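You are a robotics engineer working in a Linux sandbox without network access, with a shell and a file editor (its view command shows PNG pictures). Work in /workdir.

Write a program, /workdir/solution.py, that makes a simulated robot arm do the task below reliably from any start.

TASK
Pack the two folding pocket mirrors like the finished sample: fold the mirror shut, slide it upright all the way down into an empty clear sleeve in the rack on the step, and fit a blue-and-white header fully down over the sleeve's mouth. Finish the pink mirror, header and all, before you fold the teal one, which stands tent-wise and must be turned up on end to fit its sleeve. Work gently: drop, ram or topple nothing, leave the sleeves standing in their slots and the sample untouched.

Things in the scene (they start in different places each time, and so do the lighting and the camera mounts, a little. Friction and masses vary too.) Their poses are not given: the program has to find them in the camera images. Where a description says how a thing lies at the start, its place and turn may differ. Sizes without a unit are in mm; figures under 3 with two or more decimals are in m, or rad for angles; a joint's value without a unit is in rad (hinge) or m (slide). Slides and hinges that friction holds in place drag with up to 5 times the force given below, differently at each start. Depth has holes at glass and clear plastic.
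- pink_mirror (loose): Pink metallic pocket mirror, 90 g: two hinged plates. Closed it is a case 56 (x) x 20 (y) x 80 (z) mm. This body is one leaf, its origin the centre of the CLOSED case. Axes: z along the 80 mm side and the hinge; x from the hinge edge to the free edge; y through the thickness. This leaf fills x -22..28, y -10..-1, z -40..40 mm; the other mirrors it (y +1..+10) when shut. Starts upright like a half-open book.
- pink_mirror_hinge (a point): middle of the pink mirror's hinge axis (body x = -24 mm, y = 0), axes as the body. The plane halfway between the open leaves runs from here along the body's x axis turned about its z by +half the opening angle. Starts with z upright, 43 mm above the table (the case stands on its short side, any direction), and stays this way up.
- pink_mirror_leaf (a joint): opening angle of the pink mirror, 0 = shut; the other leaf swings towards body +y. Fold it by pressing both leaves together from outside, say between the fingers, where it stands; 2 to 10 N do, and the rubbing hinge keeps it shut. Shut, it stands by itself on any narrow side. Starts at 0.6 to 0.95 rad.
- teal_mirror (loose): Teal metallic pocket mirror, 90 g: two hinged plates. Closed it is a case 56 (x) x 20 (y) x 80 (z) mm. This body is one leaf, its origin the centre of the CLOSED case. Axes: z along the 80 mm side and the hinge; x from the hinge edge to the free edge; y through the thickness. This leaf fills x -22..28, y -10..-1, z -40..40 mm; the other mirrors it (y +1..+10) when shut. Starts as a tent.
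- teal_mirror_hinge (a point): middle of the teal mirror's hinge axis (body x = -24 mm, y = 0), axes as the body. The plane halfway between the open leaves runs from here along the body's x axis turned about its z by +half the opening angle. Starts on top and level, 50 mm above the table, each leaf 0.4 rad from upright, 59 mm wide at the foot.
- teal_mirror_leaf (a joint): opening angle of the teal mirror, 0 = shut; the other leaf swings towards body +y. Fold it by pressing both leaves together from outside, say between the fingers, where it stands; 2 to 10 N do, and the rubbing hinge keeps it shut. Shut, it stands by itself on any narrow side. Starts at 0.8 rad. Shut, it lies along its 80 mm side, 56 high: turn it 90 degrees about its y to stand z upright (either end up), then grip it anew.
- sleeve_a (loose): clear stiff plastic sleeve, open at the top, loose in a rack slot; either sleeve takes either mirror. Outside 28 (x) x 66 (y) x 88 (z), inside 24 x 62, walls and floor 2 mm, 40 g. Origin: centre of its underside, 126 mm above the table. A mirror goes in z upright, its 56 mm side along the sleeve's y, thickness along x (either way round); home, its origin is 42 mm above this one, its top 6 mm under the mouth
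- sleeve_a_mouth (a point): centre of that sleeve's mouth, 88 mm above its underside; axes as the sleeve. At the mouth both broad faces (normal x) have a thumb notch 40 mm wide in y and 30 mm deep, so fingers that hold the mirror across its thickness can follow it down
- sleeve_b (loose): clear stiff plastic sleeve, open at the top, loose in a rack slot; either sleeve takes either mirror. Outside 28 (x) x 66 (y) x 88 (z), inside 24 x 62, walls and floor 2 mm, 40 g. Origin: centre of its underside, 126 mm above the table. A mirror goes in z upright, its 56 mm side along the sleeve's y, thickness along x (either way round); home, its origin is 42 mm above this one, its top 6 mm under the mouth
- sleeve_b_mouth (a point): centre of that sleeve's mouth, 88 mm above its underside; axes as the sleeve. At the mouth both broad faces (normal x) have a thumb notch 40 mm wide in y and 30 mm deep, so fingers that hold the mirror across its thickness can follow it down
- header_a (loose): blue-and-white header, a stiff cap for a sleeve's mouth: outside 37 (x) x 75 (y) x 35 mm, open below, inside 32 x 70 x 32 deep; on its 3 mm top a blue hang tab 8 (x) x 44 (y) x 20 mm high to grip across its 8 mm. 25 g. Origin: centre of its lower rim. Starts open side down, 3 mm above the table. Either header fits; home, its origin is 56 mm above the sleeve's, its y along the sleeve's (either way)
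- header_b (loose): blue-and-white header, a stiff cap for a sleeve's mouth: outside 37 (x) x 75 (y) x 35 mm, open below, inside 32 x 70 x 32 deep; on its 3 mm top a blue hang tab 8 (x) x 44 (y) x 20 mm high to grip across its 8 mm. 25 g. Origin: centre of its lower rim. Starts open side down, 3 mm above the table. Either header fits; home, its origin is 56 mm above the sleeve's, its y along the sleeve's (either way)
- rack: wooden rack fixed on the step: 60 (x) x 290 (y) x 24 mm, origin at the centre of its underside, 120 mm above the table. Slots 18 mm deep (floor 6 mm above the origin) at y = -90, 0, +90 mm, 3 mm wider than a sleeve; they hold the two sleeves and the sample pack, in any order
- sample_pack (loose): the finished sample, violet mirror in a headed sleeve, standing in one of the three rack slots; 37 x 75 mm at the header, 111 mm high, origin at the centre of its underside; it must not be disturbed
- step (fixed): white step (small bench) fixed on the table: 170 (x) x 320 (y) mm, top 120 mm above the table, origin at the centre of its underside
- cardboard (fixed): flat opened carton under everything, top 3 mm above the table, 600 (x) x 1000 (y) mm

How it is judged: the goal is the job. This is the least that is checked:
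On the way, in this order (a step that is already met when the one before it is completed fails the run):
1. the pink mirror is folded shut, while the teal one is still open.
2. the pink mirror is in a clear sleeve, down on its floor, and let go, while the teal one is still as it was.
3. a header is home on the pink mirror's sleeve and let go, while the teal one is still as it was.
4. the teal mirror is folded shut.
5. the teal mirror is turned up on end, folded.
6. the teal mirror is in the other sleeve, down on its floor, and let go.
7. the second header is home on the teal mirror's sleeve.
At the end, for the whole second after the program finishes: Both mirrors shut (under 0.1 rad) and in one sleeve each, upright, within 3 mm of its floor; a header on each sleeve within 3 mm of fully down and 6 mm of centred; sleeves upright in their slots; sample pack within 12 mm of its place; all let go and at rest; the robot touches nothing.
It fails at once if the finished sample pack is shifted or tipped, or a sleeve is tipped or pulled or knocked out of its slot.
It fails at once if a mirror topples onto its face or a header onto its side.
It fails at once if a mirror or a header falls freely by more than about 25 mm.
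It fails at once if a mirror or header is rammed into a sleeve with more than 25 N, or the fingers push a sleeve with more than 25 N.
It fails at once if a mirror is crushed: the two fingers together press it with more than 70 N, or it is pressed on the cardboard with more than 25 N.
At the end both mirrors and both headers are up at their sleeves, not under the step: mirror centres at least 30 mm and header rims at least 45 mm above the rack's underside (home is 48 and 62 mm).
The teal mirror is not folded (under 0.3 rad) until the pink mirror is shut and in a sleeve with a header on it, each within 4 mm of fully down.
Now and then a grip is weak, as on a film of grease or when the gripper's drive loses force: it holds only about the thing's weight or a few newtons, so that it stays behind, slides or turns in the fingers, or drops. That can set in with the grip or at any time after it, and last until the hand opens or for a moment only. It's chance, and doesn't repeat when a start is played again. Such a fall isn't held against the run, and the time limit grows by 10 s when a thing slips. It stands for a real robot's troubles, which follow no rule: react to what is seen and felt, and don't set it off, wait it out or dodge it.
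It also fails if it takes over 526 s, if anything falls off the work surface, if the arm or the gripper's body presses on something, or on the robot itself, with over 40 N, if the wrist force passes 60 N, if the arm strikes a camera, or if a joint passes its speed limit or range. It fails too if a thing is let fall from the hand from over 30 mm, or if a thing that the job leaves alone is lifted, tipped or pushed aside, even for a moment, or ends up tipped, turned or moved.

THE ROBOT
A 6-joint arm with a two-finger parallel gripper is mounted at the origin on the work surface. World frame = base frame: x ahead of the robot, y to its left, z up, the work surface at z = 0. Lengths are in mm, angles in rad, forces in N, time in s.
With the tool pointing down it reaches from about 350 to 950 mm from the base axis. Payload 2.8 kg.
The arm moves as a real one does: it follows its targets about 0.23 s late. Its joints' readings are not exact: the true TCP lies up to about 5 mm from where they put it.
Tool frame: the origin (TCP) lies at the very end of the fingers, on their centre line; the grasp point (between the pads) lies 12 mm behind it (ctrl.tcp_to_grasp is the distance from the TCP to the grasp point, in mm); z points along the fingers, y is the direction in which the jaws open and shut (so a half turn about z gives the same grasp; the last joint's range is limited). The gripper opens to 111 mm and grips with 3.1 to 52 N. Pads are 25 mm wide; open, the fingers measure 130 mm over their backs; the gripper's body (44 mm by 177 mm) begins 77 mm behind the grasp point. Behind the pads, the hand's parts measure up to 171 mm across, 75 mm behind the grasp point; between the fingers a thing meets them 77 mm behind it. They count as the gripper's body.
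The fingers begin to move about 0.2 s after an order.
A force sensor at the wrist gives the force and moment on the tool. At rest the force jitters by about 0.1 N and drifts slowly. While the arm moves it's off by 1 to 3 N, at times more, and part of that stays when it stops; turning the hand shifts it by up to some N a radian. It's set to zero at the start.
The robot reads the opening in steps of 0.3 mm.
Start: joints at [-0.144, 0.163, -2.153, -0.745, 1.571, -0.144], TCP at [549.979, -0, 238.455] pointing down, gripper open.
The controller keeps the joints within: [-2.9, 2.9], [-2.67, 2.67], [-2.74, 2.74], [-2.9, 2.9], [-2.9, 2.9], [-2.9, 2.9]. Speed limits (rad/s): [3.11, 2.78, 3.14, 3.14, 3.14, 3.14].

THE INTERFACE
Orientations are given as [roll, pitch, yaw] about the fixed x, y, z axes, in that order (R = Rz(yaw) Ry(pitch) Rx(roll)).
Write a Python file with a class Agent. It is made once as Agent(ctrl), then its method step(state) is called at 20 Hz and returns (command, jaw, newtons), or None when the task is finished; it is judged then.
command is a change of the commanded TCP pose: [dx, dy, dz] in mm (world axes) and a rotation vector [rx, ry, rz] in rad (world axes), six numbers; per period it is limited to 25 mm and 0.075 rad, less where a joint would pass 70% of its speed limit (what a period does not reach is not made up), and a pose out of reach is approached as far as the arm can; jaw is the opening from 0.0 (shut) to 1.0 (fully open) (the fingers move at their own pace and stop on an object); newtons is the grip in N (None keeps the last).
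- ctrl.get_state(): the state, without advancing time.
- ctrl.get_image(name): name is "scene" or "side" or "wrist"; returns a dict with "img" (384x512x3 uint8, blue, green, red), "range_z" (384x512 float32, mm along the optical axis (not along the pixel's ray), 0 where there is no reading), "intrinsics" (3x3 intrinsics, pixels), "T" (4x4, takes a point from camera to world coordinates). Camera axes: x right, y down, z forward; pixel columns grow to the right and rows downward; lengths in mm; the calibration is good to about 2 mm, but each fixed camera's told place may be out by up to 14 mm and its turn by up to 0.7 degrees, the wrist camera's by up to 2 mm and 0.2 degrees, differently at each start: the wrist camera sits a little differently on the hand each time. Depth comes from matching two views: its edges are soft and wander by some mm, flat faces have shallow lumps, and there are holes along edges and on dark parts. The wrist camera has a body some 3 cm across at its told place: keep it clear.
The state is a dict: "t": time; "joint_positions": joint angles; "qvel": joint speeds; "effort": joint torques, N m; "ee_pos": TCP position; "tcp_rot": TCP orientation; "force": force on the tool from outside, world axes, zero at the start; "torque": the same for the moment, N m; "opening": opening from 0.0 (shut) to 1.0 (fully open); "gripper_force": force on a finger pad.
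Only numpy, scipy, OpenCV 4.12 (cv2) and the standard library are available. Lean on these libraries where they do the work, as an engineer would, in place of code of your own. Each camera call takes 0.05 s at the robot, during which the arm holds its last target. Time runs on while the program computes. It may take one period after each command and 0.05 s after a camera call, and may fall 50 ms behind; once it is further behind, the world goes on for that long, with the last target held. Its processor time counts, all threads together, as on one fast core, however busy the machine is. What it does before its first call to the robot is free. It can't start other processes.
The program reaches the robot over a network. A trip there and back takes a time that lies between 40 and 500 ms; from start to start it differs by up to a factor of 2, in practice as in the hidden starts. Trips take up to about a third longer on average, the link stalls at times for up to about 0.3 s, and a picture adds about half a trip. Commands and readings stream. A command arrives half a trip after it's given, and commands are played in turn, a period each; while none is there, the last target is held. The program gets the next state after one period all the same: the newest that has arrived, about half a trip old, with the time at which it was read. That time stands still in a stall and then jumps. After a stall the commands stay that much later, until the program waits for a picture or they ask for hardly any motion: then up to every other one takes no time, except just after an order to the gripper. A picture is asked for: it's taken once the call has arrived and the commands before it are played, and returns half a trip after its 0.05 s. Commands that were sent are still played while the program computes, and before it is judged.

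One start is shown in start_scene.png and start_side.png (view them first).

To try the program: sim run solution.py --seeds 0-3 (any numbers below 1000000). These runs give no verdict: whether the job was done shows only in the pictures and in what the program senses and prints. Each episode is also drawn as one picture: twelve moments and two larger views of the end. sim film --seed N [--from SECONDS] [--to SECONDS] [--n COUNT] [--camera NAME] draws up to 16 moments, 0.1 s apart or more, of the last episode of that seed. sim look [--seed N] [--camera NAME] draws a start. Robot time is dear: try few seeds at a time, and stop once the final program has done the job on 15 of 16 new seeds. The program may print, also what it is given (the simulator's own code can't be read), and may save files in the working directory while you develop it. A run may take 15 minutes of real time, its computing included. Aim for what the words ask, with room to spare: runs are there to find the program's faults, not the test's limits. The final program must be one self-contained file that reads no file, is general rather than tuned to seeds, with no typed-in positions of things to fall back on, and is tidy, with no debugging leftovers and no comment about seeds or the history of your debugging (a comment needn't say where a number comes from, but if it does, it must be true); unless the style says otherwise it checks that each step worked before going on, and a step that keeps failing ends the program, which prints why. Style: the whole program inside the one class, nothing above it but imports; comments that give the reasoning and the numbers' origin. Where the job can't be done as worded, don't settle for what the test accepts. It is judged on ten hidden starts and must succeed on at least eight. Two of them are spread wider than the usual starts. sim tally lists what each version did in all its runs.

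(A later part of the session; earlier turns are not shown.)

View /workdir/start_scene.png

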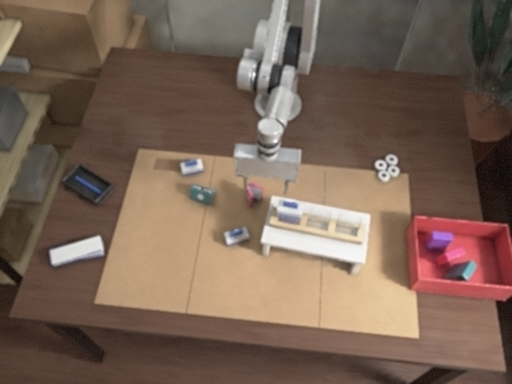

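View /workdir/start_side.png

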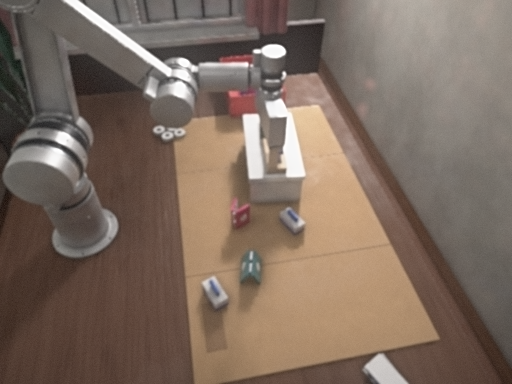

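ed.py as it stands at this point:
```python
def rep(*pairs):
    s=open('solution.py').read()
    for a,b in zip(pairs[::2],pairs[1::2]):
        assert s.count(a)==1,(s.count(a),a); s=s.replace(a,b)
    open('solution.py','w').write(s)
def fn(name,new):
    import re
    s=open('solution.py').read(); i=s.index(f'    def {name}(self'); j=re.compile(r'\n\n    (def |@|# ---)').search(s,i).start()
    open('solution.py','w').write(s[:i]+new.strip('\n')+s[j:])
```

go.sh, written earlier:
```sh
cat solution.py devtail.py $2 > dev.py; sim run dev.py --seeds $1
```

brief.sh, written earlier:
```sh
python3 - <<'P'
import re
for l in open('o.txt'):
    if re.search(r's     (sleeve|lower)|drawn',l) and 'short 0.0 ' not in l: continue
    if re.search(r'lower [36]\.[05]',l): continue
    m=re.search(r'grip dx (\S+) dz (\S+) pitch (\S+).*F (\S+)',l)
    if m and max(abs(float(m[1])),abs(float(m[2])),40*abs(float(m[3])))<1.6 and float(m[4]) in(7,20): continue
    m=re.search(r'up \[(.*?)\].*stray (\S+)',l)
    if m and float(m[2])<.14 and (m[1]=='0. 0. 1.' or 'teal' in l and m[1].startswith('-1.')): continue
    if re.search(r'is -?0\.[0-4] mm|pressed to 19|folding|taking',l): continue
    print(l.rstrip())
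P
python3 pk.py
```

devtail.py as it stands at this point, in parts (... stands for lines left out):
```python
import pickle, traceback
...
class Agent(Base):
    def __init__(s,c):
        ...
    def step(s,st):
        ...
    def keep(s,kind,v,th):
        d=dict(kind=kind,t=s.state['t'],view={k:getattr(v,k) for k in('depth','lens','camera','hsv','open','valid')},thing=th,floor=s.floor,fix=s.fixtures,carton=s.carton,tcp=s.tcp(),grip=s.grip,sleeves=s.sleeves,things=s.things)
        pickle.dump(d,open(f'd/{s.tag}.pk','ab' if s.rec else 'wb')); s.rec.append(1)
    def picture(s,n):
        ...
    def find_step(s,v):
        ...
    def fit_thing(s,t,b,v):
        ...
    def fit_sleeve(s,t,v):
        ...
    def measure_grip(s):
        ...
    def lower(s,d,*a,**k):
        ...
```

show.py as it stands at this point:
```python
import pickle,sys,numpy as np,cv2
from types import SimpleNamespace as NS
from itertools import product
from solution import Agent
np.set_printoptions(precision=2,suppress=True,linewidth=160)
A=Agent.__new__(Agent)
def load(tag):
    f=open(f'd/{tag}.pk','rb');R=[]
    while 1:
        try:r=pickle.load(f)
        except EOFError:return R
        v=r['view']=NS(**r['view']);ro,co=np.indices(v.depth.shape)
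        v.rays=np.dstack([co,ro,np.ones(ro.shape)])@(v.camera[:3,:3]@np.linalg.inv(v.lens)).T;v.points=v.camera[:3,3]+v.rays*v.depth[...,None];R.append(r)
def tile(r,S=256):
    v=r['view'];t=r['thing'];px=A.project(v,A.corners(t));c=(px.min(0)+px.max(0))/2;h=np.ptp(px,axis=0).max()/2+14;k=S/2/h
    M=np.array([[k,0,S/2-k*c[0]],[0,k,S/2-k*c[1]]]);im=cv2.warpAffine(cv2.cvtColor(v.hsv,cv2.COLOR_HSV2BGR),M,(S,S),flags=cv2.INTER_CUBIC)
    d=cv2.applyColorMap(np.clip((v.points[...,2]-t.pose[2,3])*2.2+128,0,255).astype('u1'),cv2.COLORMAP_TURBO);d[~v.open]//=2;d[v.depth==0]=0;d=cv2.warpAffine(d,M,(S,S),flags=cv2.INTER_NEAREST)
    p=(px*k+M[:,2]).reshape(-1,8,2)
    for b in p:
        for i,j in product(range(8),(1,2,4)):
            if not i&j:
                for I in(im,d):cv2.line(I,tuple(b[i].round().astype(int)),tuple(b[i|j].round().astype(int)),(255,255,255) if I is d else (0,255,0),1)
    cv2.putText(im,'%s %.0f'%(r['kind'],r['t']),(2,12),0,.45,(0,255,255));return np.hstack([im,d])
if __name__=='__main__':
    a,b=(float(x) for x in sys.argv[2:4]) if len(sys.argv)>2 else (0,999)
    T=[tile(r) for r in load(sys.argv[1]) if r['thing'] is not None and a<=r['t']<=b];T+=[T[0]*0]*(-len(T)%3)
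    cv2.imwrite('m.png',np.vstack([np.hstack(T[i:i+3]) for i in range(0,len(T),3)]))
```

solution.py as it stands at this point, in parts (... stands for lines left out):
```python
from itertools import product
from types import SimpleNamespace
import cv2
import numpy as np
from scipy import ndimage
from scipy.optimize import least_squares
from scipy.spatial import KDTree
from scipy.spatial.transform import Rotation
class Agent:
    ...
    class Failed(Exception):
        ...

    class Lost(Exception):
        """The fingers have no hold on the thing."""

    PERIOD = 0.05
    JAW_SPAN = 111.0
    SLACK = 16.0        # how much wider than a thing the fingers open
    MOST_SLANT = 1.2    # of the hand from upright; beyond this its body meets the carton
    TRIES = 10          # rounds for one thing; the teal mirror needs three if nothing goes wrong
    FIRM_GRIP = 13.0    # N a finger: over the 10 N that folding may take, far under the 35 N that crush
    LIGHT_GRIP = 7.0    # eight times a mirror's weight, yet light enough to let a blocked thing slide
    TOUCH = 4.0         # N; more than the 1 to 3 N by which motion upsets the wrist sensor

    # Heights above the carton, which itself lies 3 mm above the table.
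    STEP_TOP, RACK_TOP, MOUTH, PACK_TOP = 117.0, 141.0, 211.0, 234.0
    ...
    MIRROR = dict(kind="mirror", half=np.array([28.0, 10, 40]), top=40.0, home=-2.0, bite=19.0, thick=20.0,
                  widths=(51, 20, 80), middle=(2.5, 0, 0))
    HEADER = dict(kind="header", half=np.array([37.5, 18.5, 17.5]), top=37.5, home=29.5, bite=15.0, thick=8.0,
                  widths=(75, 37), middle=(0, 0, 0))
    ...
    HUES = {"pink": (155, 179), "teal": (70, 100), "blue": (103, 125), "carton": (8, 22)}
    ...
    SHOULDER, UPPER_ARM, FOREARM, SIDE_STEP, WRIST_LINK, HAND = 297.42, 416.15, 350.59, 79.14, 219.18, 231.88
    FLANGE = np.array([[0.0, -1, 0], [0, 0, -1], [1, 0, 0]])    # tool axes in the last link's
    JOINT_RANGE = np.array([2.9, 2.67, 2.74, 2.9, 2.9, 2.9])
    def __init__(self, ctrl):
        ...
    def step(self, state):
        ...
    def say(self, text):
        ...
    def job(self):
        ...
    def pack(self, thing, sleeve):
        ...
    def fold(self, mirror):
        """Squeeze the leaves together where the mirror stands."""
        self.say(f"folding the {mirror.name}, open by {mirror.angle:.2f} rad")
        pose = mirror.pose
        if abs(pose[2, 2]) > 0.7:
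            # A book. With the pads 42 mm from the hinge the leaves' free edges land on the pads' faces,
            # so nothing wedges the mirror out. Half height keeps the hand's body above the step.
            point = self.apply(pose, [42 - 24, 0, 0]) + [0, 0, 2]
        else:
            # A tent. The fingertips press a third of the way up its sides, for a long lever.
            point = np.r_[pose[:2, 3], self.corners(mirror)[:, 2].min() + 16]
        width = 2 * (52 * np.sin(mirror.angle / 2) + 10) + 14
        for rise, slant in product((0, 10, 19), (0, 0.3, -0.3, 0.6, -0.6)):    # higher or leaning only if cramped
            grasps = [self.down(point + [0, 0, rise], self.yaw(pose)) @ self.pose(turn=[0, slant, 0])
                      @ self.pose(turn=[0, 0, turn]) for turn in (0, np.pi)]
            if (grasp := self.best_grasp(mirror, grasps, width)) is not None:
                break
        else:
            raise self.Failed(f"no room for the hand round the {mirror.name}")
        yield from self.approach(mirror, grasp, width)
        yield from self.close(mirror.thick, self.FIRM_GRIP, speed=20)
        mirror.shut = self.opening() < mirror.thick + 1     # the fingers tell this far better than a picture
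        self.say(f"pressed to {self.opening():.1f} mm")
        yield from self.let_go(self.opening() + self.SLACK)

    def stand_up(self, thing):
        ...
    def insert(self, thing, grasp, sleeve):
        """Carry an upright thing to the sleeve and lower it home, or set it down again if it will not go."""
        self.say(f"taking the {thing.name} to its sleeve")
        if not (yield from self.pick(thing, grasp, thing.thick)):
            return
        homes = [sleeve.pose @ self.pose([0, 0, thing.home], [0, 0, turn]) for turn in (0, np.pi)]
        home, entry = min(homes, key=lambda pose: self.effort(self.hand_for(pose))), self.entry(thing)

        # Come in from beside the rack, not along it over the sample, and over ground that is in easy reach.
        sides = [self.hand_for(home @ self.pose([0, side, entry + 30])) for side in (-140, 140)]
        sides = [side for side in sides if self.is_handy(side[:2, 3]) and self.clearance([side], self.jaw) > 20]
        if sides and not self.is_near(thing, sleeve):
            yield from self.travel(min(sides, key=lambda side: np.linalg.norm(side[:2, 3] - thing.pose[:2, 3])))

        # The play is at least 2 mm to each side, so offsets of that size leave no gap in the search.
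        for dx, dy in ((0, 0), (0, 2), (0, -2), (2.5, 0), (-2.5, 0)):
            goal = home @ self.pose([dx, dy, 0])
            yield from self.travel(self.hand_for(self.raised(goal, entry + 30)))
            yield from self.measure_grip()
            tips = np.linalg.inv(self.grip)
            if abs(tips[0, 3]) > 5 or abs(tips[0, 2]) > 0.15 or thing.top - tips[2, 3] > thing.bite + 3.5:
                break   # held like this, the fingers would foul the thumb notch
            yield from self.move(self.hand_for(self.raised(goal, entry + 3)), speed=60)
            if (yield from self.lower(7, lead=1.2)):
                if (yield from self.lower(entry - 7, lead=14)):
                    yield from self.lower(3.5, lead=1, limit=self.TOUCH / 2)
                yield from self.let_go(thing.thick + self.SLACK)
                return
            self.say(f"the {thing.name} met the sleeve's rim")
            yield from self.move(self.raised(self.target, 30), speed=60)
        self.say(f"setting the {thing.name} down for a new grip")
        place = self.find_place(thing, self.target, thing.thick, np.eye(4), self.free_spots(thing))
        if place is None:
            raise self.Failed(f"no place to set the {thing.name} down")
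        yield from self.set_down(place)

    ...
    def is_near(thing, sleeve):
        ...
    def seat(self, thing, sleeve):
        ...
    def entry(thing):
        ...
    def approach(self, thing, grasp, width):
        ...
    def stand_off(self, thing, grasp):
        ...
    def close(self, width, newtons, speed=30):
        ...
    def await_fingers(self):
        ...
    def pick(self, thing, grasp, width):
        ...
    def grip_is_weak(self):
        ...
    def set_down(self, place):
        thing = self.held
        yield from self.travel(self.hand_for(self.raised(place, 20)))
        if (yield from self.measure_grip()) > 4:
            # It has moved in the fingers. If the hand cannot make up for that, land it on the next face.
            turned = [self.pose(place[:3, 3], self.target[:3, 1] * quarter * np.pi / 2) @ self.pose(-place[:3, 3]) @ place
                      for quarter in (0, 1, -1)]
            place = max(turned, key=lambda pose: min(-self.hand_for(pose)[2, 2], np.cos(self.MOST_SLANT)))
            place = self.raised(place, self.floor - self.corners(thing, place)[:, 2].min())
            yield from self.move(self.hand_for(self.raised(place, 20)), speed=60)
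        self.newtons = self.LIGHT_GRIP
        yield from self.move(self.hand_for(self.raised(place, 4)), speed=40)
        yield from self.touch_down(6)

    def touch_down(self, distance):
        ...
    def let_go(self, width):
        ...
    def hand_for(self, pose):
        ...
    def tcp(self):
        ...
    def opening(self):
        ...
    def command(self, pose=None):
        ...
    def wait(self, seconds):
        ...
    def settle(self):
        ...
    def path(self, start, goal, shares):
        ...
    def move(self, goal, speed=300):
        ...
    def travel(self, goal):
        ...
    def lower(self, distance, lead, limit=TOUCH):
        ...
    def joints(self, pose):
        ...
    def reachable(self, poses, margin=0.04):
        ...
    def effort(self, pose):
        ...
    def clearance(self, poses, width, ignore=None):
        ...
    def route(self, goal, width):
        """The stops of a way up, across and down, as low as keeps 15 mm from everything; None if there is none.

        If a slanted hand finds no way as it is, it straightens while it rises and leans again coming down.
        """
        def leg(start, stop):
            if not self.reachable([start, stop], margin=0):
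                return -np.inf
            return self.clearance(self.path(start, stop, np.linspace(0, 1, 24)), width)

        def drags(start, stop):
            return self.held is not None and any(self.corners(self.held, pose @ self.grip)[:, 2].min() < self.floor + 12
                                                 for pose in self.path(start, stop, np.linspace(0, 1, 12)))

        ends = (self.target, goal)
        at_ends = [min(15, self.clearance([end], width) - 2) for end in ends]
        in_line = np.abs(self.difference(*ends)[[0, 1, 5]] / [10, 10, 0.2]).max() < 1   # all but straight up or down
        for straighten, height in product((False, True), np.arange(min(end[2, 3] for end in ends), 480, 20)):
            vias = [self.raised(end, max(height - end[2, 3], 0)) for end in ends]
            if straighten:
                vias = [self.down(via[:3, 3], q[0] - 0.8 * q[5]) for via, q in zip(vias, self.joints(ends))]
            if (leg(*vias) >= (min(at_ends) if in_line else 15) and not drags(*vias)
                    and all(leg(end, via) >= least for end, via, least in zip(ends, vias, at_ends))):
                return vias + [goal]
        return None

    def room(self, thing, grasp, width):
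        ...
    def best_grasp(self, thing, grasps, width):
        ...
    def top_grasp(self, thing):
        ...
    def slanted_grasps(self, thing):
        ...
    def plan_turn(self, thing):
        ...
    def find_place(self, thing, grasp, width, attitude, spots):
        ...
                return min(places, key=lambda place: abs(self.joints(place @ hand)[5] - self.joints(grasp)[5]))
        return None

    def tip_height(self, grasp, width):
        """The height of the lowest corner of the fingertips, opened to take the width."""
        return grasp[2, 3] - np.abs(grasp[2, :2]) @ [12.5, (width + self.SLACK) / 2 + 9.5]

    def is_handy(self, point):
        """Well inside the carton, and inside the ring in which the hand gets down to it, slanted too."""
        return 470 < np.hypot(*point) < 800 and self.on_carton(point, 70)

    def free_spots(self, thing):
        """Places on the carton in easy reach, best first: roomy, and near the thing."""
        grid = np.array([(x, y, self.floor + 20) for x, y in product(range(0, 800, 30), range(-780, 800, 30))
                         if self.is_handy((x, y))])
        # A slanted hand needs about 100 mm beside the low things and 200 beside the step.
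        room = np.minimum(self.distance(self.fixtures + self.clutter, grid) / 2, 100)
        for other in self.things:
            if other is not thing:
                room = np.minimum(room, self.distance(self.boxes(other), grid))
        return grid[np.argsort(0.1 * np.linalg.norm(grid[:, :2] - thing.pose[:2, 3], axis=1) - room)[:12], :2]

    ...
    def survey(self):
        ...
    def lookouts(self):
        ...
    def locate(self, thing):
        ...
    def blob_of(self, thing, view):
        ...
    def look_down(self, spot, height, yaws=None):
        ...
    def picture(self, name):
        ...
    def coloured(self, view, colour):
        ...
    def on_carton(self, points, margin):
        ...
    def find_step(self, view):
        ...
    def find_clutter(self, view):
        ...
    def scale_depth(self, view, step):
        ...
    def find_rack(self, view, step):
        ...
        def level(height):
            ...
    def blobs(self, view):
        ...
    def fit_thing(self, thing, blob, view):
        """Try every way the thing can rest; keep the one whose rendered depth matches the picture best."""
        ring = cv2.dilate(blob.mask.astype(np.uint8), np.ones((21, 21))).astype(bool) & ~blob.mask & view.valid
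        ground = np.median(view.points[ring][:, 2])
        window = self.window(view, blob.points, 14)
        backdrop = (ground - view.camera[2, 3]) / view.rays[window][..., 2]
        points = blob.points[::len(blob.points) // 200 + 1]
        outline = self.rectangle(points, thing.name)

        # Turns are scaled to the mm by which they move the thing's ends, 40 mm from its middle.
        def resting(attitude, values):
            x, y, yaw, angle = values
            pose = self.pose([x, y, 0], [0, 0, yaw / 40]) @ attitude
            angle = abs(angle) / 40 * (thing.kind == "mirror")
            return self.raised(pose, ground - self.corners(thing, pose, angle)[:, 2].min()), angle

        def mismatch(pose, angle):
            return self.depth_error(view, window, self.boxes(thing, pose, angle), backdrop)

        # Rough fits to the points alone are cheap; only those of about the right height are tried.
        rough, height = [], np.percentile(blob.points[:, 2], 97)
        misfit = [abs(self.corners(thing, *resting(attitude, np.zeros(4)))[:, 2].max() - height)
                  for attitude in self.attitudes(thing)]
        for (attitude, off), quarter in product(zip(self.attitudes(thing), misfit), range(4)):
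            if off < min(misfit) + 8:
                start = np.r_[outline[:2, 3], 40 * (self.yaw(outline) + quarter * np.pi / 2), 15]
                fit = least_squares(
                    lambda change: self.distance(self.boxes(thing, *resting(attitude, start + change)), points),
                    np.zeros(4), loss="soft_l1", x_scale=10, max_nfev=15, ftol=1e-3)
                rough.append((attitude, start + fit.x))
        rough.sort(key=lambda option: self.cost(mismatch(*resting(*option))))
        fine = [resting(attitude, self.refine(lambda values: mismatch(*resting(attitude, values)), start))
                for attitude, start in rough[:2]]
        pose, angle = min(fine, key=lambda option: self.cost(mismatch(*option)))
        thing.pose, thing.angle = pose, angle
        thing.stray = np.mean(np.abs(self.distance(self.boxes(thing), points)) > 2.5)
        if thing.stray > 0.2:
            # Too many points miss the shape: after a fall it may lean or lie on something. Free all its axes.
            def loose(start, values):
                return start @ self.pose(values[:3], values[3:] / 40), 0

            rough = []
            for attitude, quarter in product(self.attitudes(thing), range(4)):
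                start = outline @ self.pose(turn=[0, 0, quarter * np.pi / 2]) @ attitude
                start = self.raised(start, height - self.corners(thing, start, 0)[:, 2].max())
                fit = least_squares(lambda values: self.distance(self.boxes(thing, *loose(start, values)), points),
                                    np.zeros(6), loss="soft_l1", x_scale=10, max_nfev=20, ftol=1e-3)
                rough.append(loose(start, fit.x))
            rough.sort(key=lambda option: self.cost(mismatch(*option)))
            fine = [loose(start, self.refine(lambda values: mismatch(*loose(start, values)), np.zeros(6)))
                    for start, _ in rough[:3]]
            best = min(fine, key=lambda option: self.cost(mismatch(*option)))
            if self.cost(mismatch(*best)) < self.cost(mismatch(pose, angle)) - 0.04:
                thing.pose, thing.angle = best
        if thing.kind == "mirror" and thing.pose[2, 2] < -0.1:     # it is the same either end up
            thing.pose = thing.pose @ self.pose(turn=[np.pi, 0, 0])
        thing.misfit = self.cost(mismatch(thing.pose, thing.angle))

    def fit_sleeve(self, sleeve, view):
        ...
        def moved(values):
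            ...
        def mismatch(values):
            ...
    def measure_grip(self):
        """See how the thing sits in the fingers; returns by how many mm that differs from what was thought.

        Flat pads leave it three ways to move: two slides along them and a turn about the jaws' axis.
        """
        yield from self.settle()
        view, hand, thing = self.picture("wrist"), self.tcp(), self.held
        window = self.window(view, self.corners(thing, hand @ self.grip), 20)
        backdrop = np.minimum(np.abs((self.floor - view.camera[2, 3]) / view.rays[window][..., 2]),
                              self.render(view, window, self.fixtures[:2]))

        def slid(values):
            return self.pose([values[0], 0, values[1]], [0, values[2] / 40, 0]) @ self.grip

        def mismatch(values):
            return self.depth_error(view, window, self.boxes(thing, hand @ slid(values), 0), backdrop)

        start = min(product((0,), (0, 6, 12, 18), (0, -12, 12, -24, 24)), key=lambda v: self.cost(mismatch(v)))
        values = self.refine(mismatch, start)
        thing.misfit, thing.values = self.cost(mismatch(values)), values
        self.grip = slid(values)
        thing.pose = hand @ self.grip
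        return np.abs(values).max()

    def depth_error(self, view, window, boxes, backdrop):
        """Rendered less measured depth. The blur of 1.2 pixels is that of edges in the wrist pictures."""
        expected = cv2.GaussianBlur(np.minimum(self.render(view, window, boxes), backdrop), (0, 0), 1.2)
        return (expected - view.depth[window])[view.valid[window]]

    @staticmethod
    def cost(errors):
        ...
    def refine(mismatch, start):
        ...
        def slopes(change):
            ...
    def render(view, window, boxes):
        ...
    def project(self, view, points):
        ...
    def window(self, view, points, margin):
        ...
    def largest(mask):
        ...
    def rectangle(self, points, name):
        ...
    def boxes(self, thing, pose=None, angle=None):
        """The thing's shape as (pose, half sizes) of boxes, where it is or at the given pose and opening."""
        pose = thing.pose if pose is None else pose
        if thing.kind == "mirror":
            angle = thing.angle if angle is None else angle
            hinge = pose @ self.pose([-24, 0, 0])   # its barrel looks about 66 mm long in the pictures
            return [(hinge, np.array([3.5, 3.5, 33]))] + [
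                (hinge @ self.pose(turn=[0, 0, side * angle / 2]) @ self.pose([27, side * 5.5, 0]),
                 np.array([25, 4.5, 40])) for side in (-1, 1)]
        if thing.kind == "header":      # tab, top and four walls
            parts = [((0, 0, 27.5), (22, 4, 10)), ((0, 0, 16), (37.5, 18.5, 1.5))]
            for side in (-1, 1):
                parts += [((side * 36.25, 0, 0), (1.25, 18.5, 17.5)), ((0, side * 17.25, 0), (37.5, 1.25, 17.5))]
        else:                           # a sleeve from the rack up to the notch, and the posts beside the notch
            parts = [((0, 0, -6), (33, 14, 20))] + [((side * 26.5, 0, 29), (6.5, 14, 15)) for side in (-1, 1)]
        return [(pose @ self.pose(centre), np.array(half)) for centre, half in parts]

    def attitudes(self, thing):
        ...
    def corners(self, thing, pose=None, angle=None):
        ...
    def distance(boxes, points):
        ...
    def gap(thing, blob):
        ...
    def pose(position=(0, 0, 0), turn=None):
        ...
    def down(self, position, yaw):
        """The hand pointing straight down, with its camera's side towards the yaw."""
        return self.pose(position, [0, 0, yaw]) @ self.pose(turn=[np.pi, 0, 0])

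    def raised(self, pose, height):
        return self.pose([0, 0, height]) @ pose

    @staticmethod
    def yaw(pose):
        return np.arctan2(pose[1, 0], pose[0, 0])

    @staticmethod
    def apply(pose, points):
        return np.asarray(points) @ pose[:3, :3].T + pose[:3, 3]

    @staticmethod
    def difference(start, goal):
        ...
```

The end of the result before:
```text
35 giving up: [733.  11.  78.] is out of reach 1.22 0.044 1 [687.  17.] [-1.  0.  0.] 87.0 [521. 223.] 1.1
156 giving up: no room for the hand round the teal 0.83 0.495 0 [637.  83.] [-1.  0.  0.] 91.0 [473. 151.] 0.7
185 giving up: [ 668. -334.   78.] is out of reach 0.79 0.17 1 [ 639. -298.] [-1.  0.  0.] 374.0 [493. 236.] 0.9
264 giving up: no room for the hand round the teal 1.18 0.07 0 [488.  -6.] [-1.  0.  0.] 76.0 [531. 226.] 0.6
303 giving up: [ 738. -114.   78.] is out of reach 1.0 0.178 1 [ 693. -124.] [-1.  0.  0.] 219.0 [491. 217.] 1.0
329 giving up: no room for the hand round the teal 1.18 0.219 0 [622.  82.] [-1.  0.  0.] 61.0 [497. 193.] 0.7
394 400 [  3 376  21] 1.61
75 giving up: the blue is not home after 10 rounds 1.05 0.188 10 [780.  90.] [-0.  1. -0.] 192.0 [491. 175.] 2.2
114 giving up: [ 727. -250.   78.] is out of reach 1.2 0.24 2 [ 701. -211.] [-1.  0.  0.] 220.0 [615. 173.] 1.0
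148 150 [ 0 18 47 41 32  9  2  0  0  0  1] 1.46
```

```bash
cd /workdir; python3 - <<'E'
from ed import *
rep('''        ends = (self.target, goal)
''','''        if not self.reachable(goal, margin=0.01):
            return None
        ends = (self.target, goal)
''','''    def is_handy(self, point):
        """Well inside the carton, and inside the ring in which the hand gets down to it, slanted too."""
        return 470 < np.hypot(*point) < 800 and''','''    def is_handy(self, point, reach):
        """Well inside the carton, and neither too near the base nor beyond the reach."""
        return 470 < np.hypot(*point) < reach and''','self.is_handy((x, y))])','self.is_handy((x, y), 700)])     # a slanted hand reaches less far','self.is_handy(side[:2, 3])','self.is_handy(side[:2, 3], 850)',
'''        for rise, slant in product((0, 10, 19), (0, 0.3, -0.3, 0.6, -0.6)):    # higher or leaning only if cramped
            grasps = [self.down(point + [0, 0, rise], self.yaw(pose)) @ self.pose(turn=[0, slant, 0])
                      @ self.pose(turn=[0, 0, turn]) for turn in (0, np.pi)]
''','''        # Only where it is cramped does the hand lean, move along a tent's ridge or grip higher.
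        for rise, shift, slant in product((0, 10, 19), (0, 22, -22), (0, 0.3, -0.3, 0.6, -0.6)):
            hand = self.down(point + np.r_[shift * pose[:2, 2], rise], self.yaw(pose)) @ self.pose(turn=[0, slant, 0])
            grasps = [hand, hand @ self.pose(turn=[0, 0, np.pi])]
''','''    def yaw(pose):
        return np.arctan2(pose[1, 0], pose[0, 0])''','''    def yaw(pose):
        """The heading square to the pose's y axis, which is level in a tent as in anything upright."""
        return np.arctan2(-pose[0, 1], pose[1, 1])''')
s=open('devtail.py').read().replace("        pickle.dump(d,","        if len(s.rec)<30: pickle.dump(d,");open('devtail.py','w').write(s)
E
python3 mock.py 400 0 | tail; python3 mock.py 150 1 | tail; grep -n "self.yaw(" solution.py; rm d/1*.pk; sh go.sh 14-17 inj.py > o.txt; sh brief.sh; grep drawn o.txt
```

```text
264 giving up: no room for the hand round the teal 1.18 0.07 0 [488.  -6.] [-1.  0.  0.] 76.0 [531. 226.] 0.6
329 giving up: no room for the hand round the teal 1.18 0.219 0 [622.  82.] [-1.  0.  0.] 61.0 [497. 193.] 0.8
398 400 [  2 377  21] 1.61
150 150 [ 0 18 46 42 32 10  2] 1.46
131:            hand = self.down(point + np.r_[shift * pose[:2, 2], rise], self.yaw(pose)) @ self.pose(turn=[0, slant, 0])
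210:            above = min((self.down(point, self.yaw(sleeve.pose) + turn) for turn in (0, np.pi)), key=self.effort)
496:        grasps = [self.down(point, self.yaw(thing.pose) + turn) for turn in (0, np.pi)]
509:                yield abs(slant), self.down(point, self.yaw(thing.pose) + turn) @ self.pose(turn=[0, slant, 0]), thing.thick
653:        yaws = yaws or self.yaw(spot) + np.arange(4) * np.pi / 2
816:                start = np.r_[outline[:2, 3], 40 * (self.yaw(outline) + quarter * np.pi / 2), 15]
seed 14: ran (221.42 s, 4.22 s of it while the program computed)
  peaks (forces smoothed over 0.04 s; joint_speed as a share of its limit): {'wrist_N': 7.0, 'joint_speed': 0.39}
  printed:
    tag 131748
      29.3 s     fit pink mirror [ 472.87 -238.76   45.86] up [0. 0. 1.] yaw -2.41 ang 0.64 stray 0.17 mis 0.310
      57.5 s  INJECT drop pink mirror near [543.18 141.37 225.87]
      58.7 s  pink mirror: it slipped out of the fingers
      64.6 s     fit pink mirror [520.61 150.33 163.86] up [0.01 0.41 0.91] yaw -1.73 ang 0.00 stray 0.69 mis 2.667
      68.2 s     fit pink mirror [521.41 150.12 162.6 ] up [0.02 0.39 0.92] yaw -1.67 ang 0.00 stray 0.64 mis 1.996
      68.2 s  turning the pink mirror
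     154.3 s  INJECT drop blue header near [446.95 357.13 285.69]
     155.6 s  blue header: it slipped out of the fingers
     185.8 s  turning the teal mirror
    Traceback (most recent call last):
      File "/workdir/dev.py", line 1034, in step
        try: r=super().step(st)
               ~~~~~~~~~~~~^^^^
      File "/workdir/dev.py", line 80, in step
        return next(self.commands, None)
      File "/workdir/dev.py", line 91, in job
        yield from self.pack(next(t for t in self.things if t.colour == colour), sleeve)
      File "/workdir/dev.py", line 107, in pack
        yield from self.insert(thing, grasp, sleeve)
      File "/workdir/dev.py", line 154, in insert
        if not (yield from self.pick(thing, grasp, thing.thick)):
                ^^^^^^^^^^^^^^^^^^^^^^^^^^^^^^^^^^^^^^^^^^^^^^^
      File "/workdir/dev.py", line 1064, in pick
        s.at=1e9; r=yield from super().pick(t,*a)
                    ^^^^^^^^^^^^^^^^^^^^^^^^^^^^^
      File "/workdir/dev.py", line 274, in pick
        if (yield from self.measure_grip()) < 4 and not self.grip_is_weak():
            ^^^^^^^^^^^^^^^^^^^^^^^^^^^^^^
      File "/workdir/dev.py", line 1053, in measure_grip
131748 pad 13.0 [(93, 7.1)]
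130031 pad 13.0 [(100, 9.3), (127, 9.3)]
132768 pad 13.0 [(94, 11.3), (126, 5.4), (174, 13.1)]
131796 pad 13.0 [(113, 8.5), (138, 9.3), (169, 6.5)]
seed 14 drawn, picture: /workdir/pics/film_26_14.png
seed 15 drawn, picture: /workdir/pics/film_26_15.png
seed 16 drawn, picture: /workdir/pics/film_26_16.png
seed 17 drawn, picture: /workdir/pics/film_26_17.png
Traceback (most recent call last):
  File "<stdin>", line 6, in <module>
ValueError: could not convert string to float: '{d[0,3]:.2f}'
```

```bash
cd /workdir; grep -E "Error" o.txt; grep -vE '^      File|^        ' o.txt > o2; mv o2 o.txt; sh brief.sh; ls -la d/*.pk; sed -i 's/except EOFError/except Exception/' show.py; python3 show.py 131748 55 100
```

View /workdir/m.png

```text
    OSError: [Errno 27] File too large
    OSError: [Errno 27] File too large
    OSError: [Errno 27] File too large
    OSError: [Errno 27] File too large
seed 14: ran (221.42 s, 4.22 s of it while the program computed)
  peaks (forces smoothed over 0.04 s; joint_speed as a share of its limit): {'wrist_N': 7.0, 'joint_speed': 0.39}
  printed:
    tag 131748
      29.3 s     fit pink mirror [ 472.87 -238.76   45.86] up [0. 0. 1.] yaw -2.41 ang 0.64 stray 0.17 mis 0.310
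      57.5 s  INJECT drop pink mirror near [543.18 141.37 225.87]
      58.7 s  pink mirror: it slipped out of the fingers
      64.6 s     fit pink mirror [520.61 150.33 163.86] up [0.01 0.41 0.91] yaw -1.73 ang 0.00 stray 0.69 mis 2.667
      68.2 s     fit pink mirror [521.41 150.12 162.6 ] up [0.02 0.39 0.92] yaw -1.67 ang 0.00 stray 0.64 mis 1.996
      68.2 s  turning the pink mirror
     154.3 s  INJECT drop blue header near [446.95 357.13 285.69]
     155.6 s  blue header: it slipped out of the fingers
     185.8 s  turning the teal mirror
    Traceback (most recent call last):
    OSError: [Errno 27] File too large
seed 15: ran (215.59 s, 3.78 s of it while the program computed)
  peaks (forces smoothed over 0.04 s; joint_speed as a share of its limit): {'wrist_N': 8.89, 'joint_speed': 0.39}
  printed:
    tag 130031
      66.2 s  INJECT drop pink mirror near [495.34 291.46 307.33]
      67.4 s  pink mirror: it slipped out of the fingers
      74.2 s     fit pink mirror [491.46 388.18  28.7 ] up [1. 0. 0.] yaw 1.60 ang 0.00 stray 0.10 mis 0.176
      79.7 s     fit pink mirror [492.73 389.67  28.8 ] up [1. 0. 0.] yaw 1.60 ang 0.00 stray 0.04 mis 0.317
      79.7 s  turning the pink mirror
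     107.8 s     fit pink mirror [389.91 299.56  34.17] up [-1.  0.  0.] yaw 0.66 ang 0.01 stray 0.02 mis 0.300
     107.8 s  turning the pink mirror
     189.0 s  INJECT drop blue header near [633.13 270.66 287.89]
     190.7 s     grip dx -6.26 dz 66.02 pitch 0.265 mis 0.508 open 0.5 F 0.0
     190.7 s  setting the blue header down for a new grip
     190.7 s  blue header: it slipped out of the fingers
    Traceback (most recent call last):
    OSError: [Errno 27] File too large
seed 16: ran (191.7 s, 4.2 s of it while the program computed)
  peaks (forces smoothed over 0.04 s; joint_speed as a share of its limit): {'wrist_N': 12.44, 'joint_speed': 0.38}
  printed:
    tag 132768
      29.8 s     fit pink mirror [ 425.42 -268.79   46.57] up [0. 0. 1.] yaw -2.17 ang 0.85 stray 0.14 mis 0.258
      58.2 s  INJECT drop pink mirror near [648.28 227.5  302.  ]
      59.3 s  pink mirror: it slipped out of the fingers
      64.6 s     fit pink mirror [662.01 334.93  29.02] up [1. 0. 0.] yaw 1.52 ang 0.00 stray 0.07 mis 0.229
      67.7 s     fit pink mirror [663.3  336.41  29.5 ] up [1. 0. 0.] yaw -1.64 ang 0.00 stray 0.03 mis 0.329
      67.7 s  turning the pink mirror
      80.4 s     grip dx -1.89 dz -2.00 pitch -0.001 mis 0.213 open 19.9 F 7.0
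     145.1 s  INJECT drop blue header near [ 691.74 -104.33  103.08]
     146.2 s  blue header: it slipped out of the fingers
     152.8 s     fit blue header [666.89 -63.16  25.39] up [0. 1. 0.] yaw -2.37 ang 0.00 stray 0.05 mis 0.092
     157.1 s     fit blue header [666.42 -63.35  25.46] up [0. 1. 0.] yaw -2.36 ang 0.00 stray 0.04 mis 0.083
     157.1 s  turning the blue header
     182.1 s     fit blue header [ 660.38 -179.77   25.51] up [0. 1. 0.] yaw 2.87 ang 0.00 stray 0.02 mis 0.089
     182.1 s  turning the blue header
    Traceback (most recent call last):
    OSError: [Errno 27] File too large
seed 17: ran (206.52 s, 4.17 s of it while the program computed)
  peaks (forces smoothed over 0.04 s; joint_speed as a share of its limit): {'wrist_N': 9.15, 'joint_speed': 0.38}
  printed:
    tag 131796
      25.9 s     fit pink mirror [ 455.27 -211.     47.01] up [0. 0. 1.] yaw 1.58 ang 0.71 stray 0.14 mis 0.644
      65.2 s  INJECT drop pink mirror near [639.6  215.4  295.25]
      66.2 s  pink mirror: it slipped out of the fingers
      73.1 s     fit pink mirror [634.94 161.47  35.21] up [-1.  0.  0.] yaw -1.66 ang 0.04 stray 0.11 mis 0.245
      77.6 s     fit pink mirror [634.84 161.55  35.09] up [-1.  0.  0.] yaw -1.66 ang 0.05 stray 0.02 mis 0.309
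      77.6 s  turning the pink mirror
      85.0 s  pink mirror: the pads press with only 3.6 N
      91.4 s     fit pink mirror [635.09 161.93  29.18] up [1. 0. 0.] yaw 1.49 ang 0.00 stray 0.03 mis 0.337
      91.4 s  turning the pink mirror
     119.3 s     fit pink mirror [ 570.65 -239.9    34.96] up [-1.  0.  0.] yaw -0.41 ang 0.02 stray 0.02 mis 0.337
     119.3 s  turning the pink mirror
     189.9 s  INJECT drop blue header near [518.   262.3  287.67]
     190.8 s     grip dx -0.40 dz 20.12 pitch -0.575 mis 1.664 open 11.0 F 0.0
     190.8 s  setting the blue header down for a new grip
     191.7 s  blue header: it slipped out of the fingers
    Traceback (most recent call last):
    OSError: [Errno 27] File too large
4 run
131748 pad 13.0 [(93, 7.1)]
130031 pad 13.0 [(100, 9.3), (127, 9.3)]
132768 pad 13.0 [(94, 11.3), (126, 5.4), (174, 13.1)]
131796 pad 13.0 [(113, 8.5), (138, 9.3), (169, 6.5)]
-rw-r--r-- 1 agent agent 67108864 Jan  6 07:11 d/130031.pk
-rw-r--r-- 1 agent agent 67108864 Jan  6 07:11 d/131748.pk
-rw-r--r-- 1 agent agent 67108864 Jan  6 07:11 d/131796.pk
-rw-r--r-- 1 agent agent 67108864 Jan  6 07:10 d/132768.pk
-rw-r--r-- 1 agent agent 31007387 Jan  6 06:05 d/probe_130100.pk
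-rw-r--r-- 1 agent agent 31007387 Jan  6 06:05 d/probe_130726.pk
```

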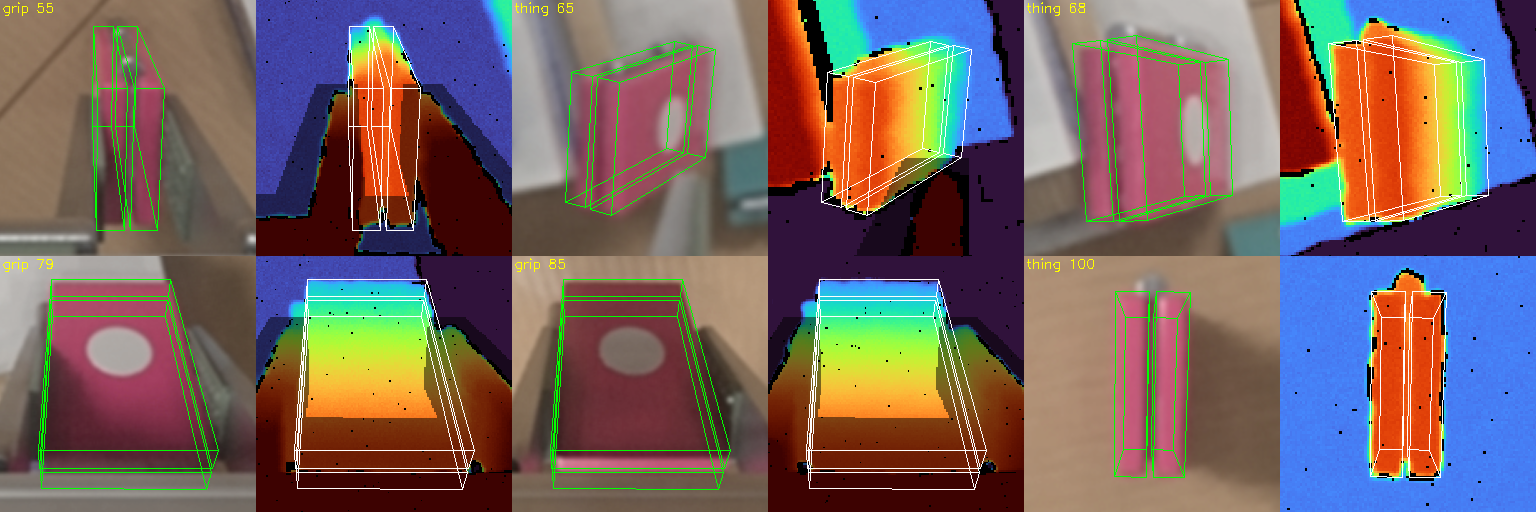

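```bash
cd /workdir; python3 - <<'E'
from ed import *
rep('''        backdrop = (ground - view.camera[2, 3]) / view.rays[window][..., 2]
''','''        backdrop = self.backdrop(view, window, ground if ground < self.floor + 10 else self.floor)
''','''        backdrop = np.minimum(np.abs((self.floor - view.camera[2, 3]) / view.rays[window][..., 2]),
                              self.render(view, window, self.fixtures[:2]))
''','''        backdrop = self.backdrop(view, window, self.floor)
''','''    def depth_error(self''','''    def backdrop(self, view, window, ground):
        """The depth of the bare carton, step and rack."""
        return np.minimum(np.abs((ground - view.camera[2, 3]) / view.rays[window][..., 2]),
                          self.render(view, window, self.fixtures[:2]))

    def depth_error(self''',
'''        ground = np.median(view.points[ring][:, 2])
''','''        level = self.floor + self.STEP_TOP * (blob.centre[2] > self.floor + self.STEP_TOP)
        around = view.points[ring][:, 2]
        ground = np.median(np.r_[around[np.abs(around - level) < 6], level])
''',
'''            hinge = pose @ self.pose([-24, 0, 0])   # its barrel looks about 66 mm long in the pictures
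''','''            # As the depth pictures show it: a hinge barrel some 66 mm long, and no gap between shut leaves.
            hinge = pose @ self.pose([-24, 0, 0])
''','side * 5.5, 0]','side * 5, 0]','[25, 4.5, 40]','[25, 5, 40]',
'''        thing.misfit, thing.values = self.cost(mismatch(values)), values
        self.grip = slid(values)
        thing.pose = hand @ self.grip
        return np.abs(values).max()
''','''        change = np.abs(values).max()
        if change > self.SLIP:
            yield from self.wait(0.4)   # if the fingers are empty, they shut in this time and that is noticed
        self.grip = slid(values)
        thing.pose = hand @ self.grip
        return change
''','self.measure_grip()) < 4','self.measure_grip()) < self.SLIP','self.measure_grip()) > 4','self.measure_grip()) > self.SLIP',
'''    MOST_SLANT =''','''    SLIP = 4.0          # a held thing has slipped if seen this far off; one that has not reads within 3 mm
    MOST_SLANT =''',
'''        thing.misfit = self.cost(mismatch(thing.pose, thing.angle))
''','','''        thing.stray = np.mean(np.abs(self.distance(self.boxes(thing), points)) > 2.5)
        if thing.stray > 0.2:
''','''        if np.mean(np.abs(self.distance(self.boxes(thing), points)) > 2.5) > 0.25:  # soft edges make up to 0.17
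''')
s=open('devtail.py').read().replace("if len(s.rec)<30:","if len(s.rec)<28 and (kind=='thing' or len(s.rec)<2):").replace("d=dict(kind","d=dict(packed=s.packed,kind").replace("view={k:getattr(v,k) for","view={k:(v.depth.astype('f4') if k=='depth' else getattr(v,k)) for");open('devtail.py','w').write(s)
E
cat > refit.py <<'E'
from show import *
import glob,time,copy
for f in glob.glob('d/1*.pk'):
  for r in load(f[2:-3]):
    if r['kind']!='thing':continue
    A.floor=r['floor'];A.fixtures=r['fix'];A.carton=r['carton'];A.things=[];A.packed=r.get('packed',[(r['fix'][1][0],np.array([128,19,234]))])
    t=copy.copy(r['thing']);b=A.blob_of(t,r['view']);t0=time.time();A.fit_thing(t,b,r['view']);o=r['thing']
    print(f[2:8],int(r['t']),t.name,t.pose[:3,3]-o.pose[:3,3],t.pose[2,:3],o.pose[2,:3],'%.2f %.2f stray %.2f %.1fs'%(t.angle,o.angle,np.mean(abs(A.distance(A.boxes(t),b.points))>2.5),time.time()-t0))
E
python3 refit.py
```

```text
130031 28 blue header [-0.01 -0.03 -0.06] [0. 0. 1.] [0. 0. 1.] 0.00 0.00 stray 0.02 0.2s
130031 28 teal mirror [ 0.14 -0.24  0.5 ] [-1.  0.  0.] [-1.  0.  0.] 0.79 0.81 stray 0.10 0.1s
130031 31 blue header [ 0.18  0.16 -0.04] [0. 0. 1.] [0. 0. 1.] 0.00 0.00 stray 0.06 0.2s
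130031 38 pink mirror [ 0.3   0.49 -0.07] [0. 0. 1.] [0. 0. 1.] 0.80 0.78 stray 0.13 0.1s
130031 42 pink mirror [-0.05  0.02 -0.06] [0. 0. 1.] [0. 0. 1.] 0.81 0.79 stray 0.04 0.1s
130031 54 pink mirror [-0.06 -0.62 -0.05] [0. 0. 1.] [0. 0. 1.] 0.01 0.00 stray 0.04 0.1s
130031 74 pink mirror [ 0.09 -0.55 -0.04] [1. 0. 0.] [1. 0. 0.] 0.00 0.00 stray 0.09 0.1s
130031 79 pink mirror [0.04 0.52 5.95] [-1.  0.  0.] [1. 0. 0.] 0.04 0.00 stray 0.02 0.1s
130031 107 pink mirror [-0.17 -0.22 -5.98] [1. 0. 0.] [-1.  0.  0.] 0.01 0.01 stray 0.02 0.1s
130031 133 pink mirror [ 0.07 -0.09 -0.06] [0. 0. 1.] [0. 0. 1.] 0.00 0.00 stray 0.04 0.1s
130031 178 blue header [-0.05 -0.05 -0.05] [0. 0. 1.] [0. 0. 1.] 0.00 0.00 stray 0.02 0.2s
130031 201 teal mirror [ 0.05 -0.01  0.4 ] [-1.  0.  0.] [-1.  0.  0.] 0.78 0.79 stray 0.01 0.1s
131748 29 blue header [ 0.17 -0.07 -0.04] [0. 0. 1.] [0. 0. 1.] 0.00 0.00 stray 0.05 0.2s
131748 29 teal mirror [-0.06 -0.11  0.25] [-1.  0.  0.] [-1.  0.  0.] 0.85 0.85 stray 0.07 0.1s
131748 29 blue header [-0.12 -0.05 -0.04] [0. 0. 1.] [0. 0. 1.] 0.00 0.00 stray 0.08 0.2s
131748 29 pink mirror [ 0.45  0.15 -0.05] [0. 0. 1.] [0. 0. 1.] 0.65 0.64 stray 0.15 0.1s
131748 33 pink mirror [ 0.04  0.06 -0.04] [0. 0. 1.] [0. 0. 1.] 0.66 0.64 stray 0.07 0.1s
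131748 48 pink mirror [-0.04  0.1  -0.04] [0. 0. 1.] [0. 0. 1.] 0.01 0.00 stray 0.05 0.1s
131748 64 pink mirror [ 0.63 -0.09 -0.55] [-0.    0.39  0.92] [0.01 0.41 0.91] 0.00 0.00 stray 0.03 0.4s
131748 68 pink mirror [ 0.35 -0.22 -0.16] [0.01 0.39 0.92] [0.02 0.39 0.92] 0.00 0.00 stray 0.03 0.4s
131748 99 pink mirror [ 0.13 -0.03 -0.04] [0. 0. 1.] [0. 0. 1.] 0.02 0.00 stray 0.04 0.1s
131748 141 blue header [-0.04  0.   -0.04] [0. 0. 1.] [0. 0. 1.] 0.00 0.00 stray 0.03 0.3s
131748 167 teal mirror [-0.04 -0.    0.39] [-1.  0.  0.] [-1.  0.  0.] 0.80 0.80 stray 0.02 0.1s
131748 185 teal mirror [-0.03 -0.04 -0.03] [-1.  0.  0.] [-1.  0.  0.] 0.06 0.04 stray 0.02 0.1s
131748 212 teal mirror [-0.09 -0.18 -0.04] [0. 0. 1.] [0. 0. 1.] 0.01 0.01 stray 0.05 0.1s
132768 26 blue header [ 0.03  0.07 -0.04] [0. 0. 1.] [0. 0. 1.] 0.00 0.00 stray 0.03 0.2s
132768 26 blue header [-0.02 -0.03 -0.06] [0. 0. 1.] [0. 0. 1.] 0.00 0.00 stray 0.10 0.2s
132768 26 teal mirror [-0.11 -0.22  0.42] [-1.  0.  0.] [-1.  0.  0.] 0.80 0.81 stray 0.08 0.1s
132768 29 pink mirror [ 0.47  0.54 -0.06] [0. 0. 1.] [0. 0. 1.] 0.86 0.85 stray 0.13 0.1s
132768 33 pink mirror [ 0.04  0.12 -0.04] [0. 0. 1.] [0. 0. 1.] 0.87 0.85 stray 0.06 0.1s
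132768 48 pink mirror [ 0.19  0.03 -0.04] [0. 0. 1.] [0. 0. 1.] 0.01 0.00 stray 0.06 0.1s
132768 64 pink mirror [-0.15  0.08  0.07] [1. 0. 0.] [1. 0. 0.] 0.02 0.00 stray 0.09 0.1s
132768 67 pink mirror [0.03 0.3  5.94] [-1.  0.  0.] [1. 0. 0.] 0.05 0.00 stray 0.03 0.1s
132768 101 pink mirror [-0.26 -0.21 -0.04] [0. 0. 1.] [0. 0. 1.] 0.01 0.00 stray 0.06 0.1s
132768 136 blue header [ 0.01  0.01 -0.03] [0. 0. 1.] [0. 0. 1.] 0.00 0.00 stray 0.02 0.2s
132768 152 blue header [ 0.03  0.02 -0.04] [0. 1. 0.] [0. 1. 0.] 0.00 0.00 stray 0.05 0.1s
132768 157 blue header [ 0.03  0.02 -0.05] [0. 1. 0.] [0. 1. 0.] 0.00 0.00 stray 0.04 0.2s
132768 182 blue header [-0.02 -0.   -0.04] [0. 1. 0.] [0. 1. 0.] 0.00 0.00 stray 0.04 0.2s
131796 25 blue header [ 0.02  0.14 -0.05] [0. 0. 1.] [0. 0. 1.] 0.00 0.00 stray 0.04 0.2s
131796 25 pink mirror [ 0.03  0.04 -0.27] [0. 0. 1.] [0. 0. 1.] 0.74 0.71 stray 0.19 0.1s
131796 28 teal mirror [-0.01  0.03  0.38] [-1.  0.  0.] [-1.  0.  0.] 0.78 0.79 stray 0.05 0.1s
131796 35 blue header [ 0.08  0.05 -0.06] [0. 0. 1.] [0. 0. 1.] 0.00 0.00 stray 0.09 0.2s
131796 39 pink mirror [ 0.01 -0.15 -0.04] [0. 0. 1.] [0. 0. 1.] 0.74 0.72 stray 0.05 0.1s
131796 54 pink mirror [ 0.08 -0.01 -0.04] [0. 0. 1.] [0. 0. 1.] 0.00 0.00 stray 0.05 0.1s
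131796 73 pink mirror [ 0.02  0.05 -5.92] [1. 0. 0.] [-1.  0.  0.] 0.02 0.04 stray 0.10 0.1s
131796 77 pink mirror [-0.08  0.27 -0.03] [-1.  0.  0.] [-1.  0.  0.] 0.06 0.05 stray 0.02 0.1s
131796 91 pink mirror [-0.06 -1.43 -0.05] [1. 0. 0.] [1. 0. 0.] 0.00 0.00 stray 0.02 0.1s
131796 119 pink mirror [-0.11  0.28 -5.99] [1. 0. 0.] [-1.  0.  0.] 0.01 0.02 stray 0.02 0.1s
131796 144 pink mirror [-0.07 -0.1  -0.05] [0. 0. 1.] [0. 0. 1.] 0.01 0.00 stray 0.05 0.1s
131796 179 blue header [ 0.08 -0.02 -0.04] [0. 0. 1.] [0. 0. 1.] 0.00 0.00 stray 0.02 0.2s
```

```bash
cd /workdir; sed -i 's/soft edges make up to 0.17/soft edges make up to 0.2/' solution.py; rm d/1*.pk; sh go.sh 15-18 inj.py > o.txt; sh brief.sh; grep drawn o.txt
```

```text
seed 15: ran (80.19 s, 1.9 s of it while the program computed)
  peaks (forces smoothed over 0.04 s; joint_speed as a share of its limit): {'wrist_N': 1.37, 'joint_speed': 0.39}
  printed:
    tag 130031
      66.2 s  INJECT drop pink mirror near [495.33 291.39 308.6 ]
      67.3 s  pink mirror: it slipped out of the fingers
      74.1 s     fit pink mirror [520.49 392.49  16.9 ] up [0. 1. 0.] yaw 0.02 ang 0.01 stray 0.00 mis 0.000
      78.3 s     fit pink mirror [525.47 394.7   17.07] up [0. 1. 0.] yaw 3.13 ang 0.01 stray 0.00 mis 0.000
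      78.3 s  turning the pink mirror
      78.3 s  giving up: no way to grip and turn the pink mirror where it lies
seed 16: ran (331.13 s, 5.53 s of it while the program computed)
  peaks (forces smoothed over 0.04 s; joint_speed as a share of its limit): {'wrist_N': 10.56, 'joint_speed': 0.38}
  printed:
    tag 132768
      58.2 s  INJECT drop pink mirror near [648.29 227.7  303.25]
      59.3 s  pink mirror: it slipped out of the fingers
      64.6 s     fit pink mirror [630.08 338.71  17.09] up [0. 1. 0.] yaw -3.00 ang 0.01 stray 0.00 mis 0.000
      67.9 s     fit pink mirror [629.91 339.19  17.22] up [0. 1. 0.] yaw -3.02 ang 0.01 stray 0.00 mis 0.000
      67.9 s  turning the pink mirror
      87.7 s     grip dx 5.69 dz 3.04 pitch 0.425 mis 0.000 open 79.8 F 13.0
      99.9 s     fit pink mirror [ 540.46 -179.37   16.71] up [0. 1. 0.] yaw 1.25 ang 0.01 stray 0.00 mis 0.000
      99.9 s  turning the pink mirror
     176.3 s  INJECT drop blue header near [ 692.19 -104.49  103.27]
     177.3 s  blue header: it slipped out of the fingers
     238.6 s  turning the teal mirror
     329.7 s  both mirrors are packed
seed 17: ran (308.77 s, 5.1 s of it while the program computed)
  peaks (forces smoothed over 0.04 s; joint_speed as a share of its limit): {'wrist_N': 9.74, 'joint_speed': 0.38}
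  printed:
    tag 131796
      60.8 s     grip dx -1.16 dz 1.74 pitch 0.015 mis 0.000 open 19.9 F 7.0
      63.9 s  INJECT drop pink mirror near [636.8  209.06 294.44]
      65.0 s  pink mirror: it slipped out of the fingers
      71.0 s     fit pink mirror [642.25 154.32  29.25] up [1. 0. 0.] yaw 1.64 ang 0.01 stray 0.00 mis 0.000
      74.1 s     fit pink mirror [642.03 154.34  29.1 ] up [1. 0. 0.] yaw -1.50 ang 0.00 stray 0.00 mis 0.000
      74.1 s  turning the pink mirror
     102.5 s     fit pink mirror [ 570.76 -239.31   28.87] up [1. 0. 0.] yaw -0.41 ang 0.00 stray 0.00 mis 0.000
     102.5 s  turning the pink mirror
     173.6 s  INJECT drop blue header near [518.03 262.59 287.44]
     174.9 s     grip dx 6.15 dz 45.30 pitch -0.232 mis 0.000 open 11.0 F 0.0
     174.9 s  setting the blue header down for a new grip
     175.3 s  blue header: it slipped out of the fingers
     200.2 s  turning the teal mirror
     270.0 s     grip dx 0.09 dz 8.14 pitch 0.009 mis 0.000 open 7.9 F 7.0
     270.0 s  the blue header slips; gripping it anew
     307.3 s  both mirrors are packed
seed 18: ran (215.02 s, 3.26 s of it while the program computed)
  peaks (forces smoothed over 0.04 s; joint_speed as a share of its limit): {'wrist_N': 3.87, 'joint_speed': 0.39}
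  printed:
    tag 131410
      61.5 s  INJECT drop pink mirror near [477.6  265.91 309.48]
      62.7 s  pink mirror: it slipped out of the fingers
      68.6 s  the pink mirror is -1.2 mm above home
      86.0 s  INJECT drop blue header near [474.68 265.   287.32]
      87.2 s  blue header: it slipped out of the fingers
     109.3 s  turning the teal mirror
     119.1 s     grip dx -1.96 dz -0.60 pitch 0.011 mis 0.000 open 19.9 F 7.0
     213.5 s  both mirrors are packed
4 run
130031 pad 13.0 []
132768 pad 13.0 [(69, 16.5), (119, 10.6), (156, 5.6)]
131796 pad 13.0 [(95, 9.8), (121, 6.4), (208, 8.7), (220, 6.0), (251, 5.0)]
131410 pad 13.0 []
seed 15 drawn, picture: /workdir/pics/film_30_15.png
seed 16 drawn, picture: /workdir/pics/film_30_16.png
seed 17 drawn, picture: /workdir/pics/film_30_17.png
seed 18 drawn, picture: /workdir/pics/film_30_18.png
```

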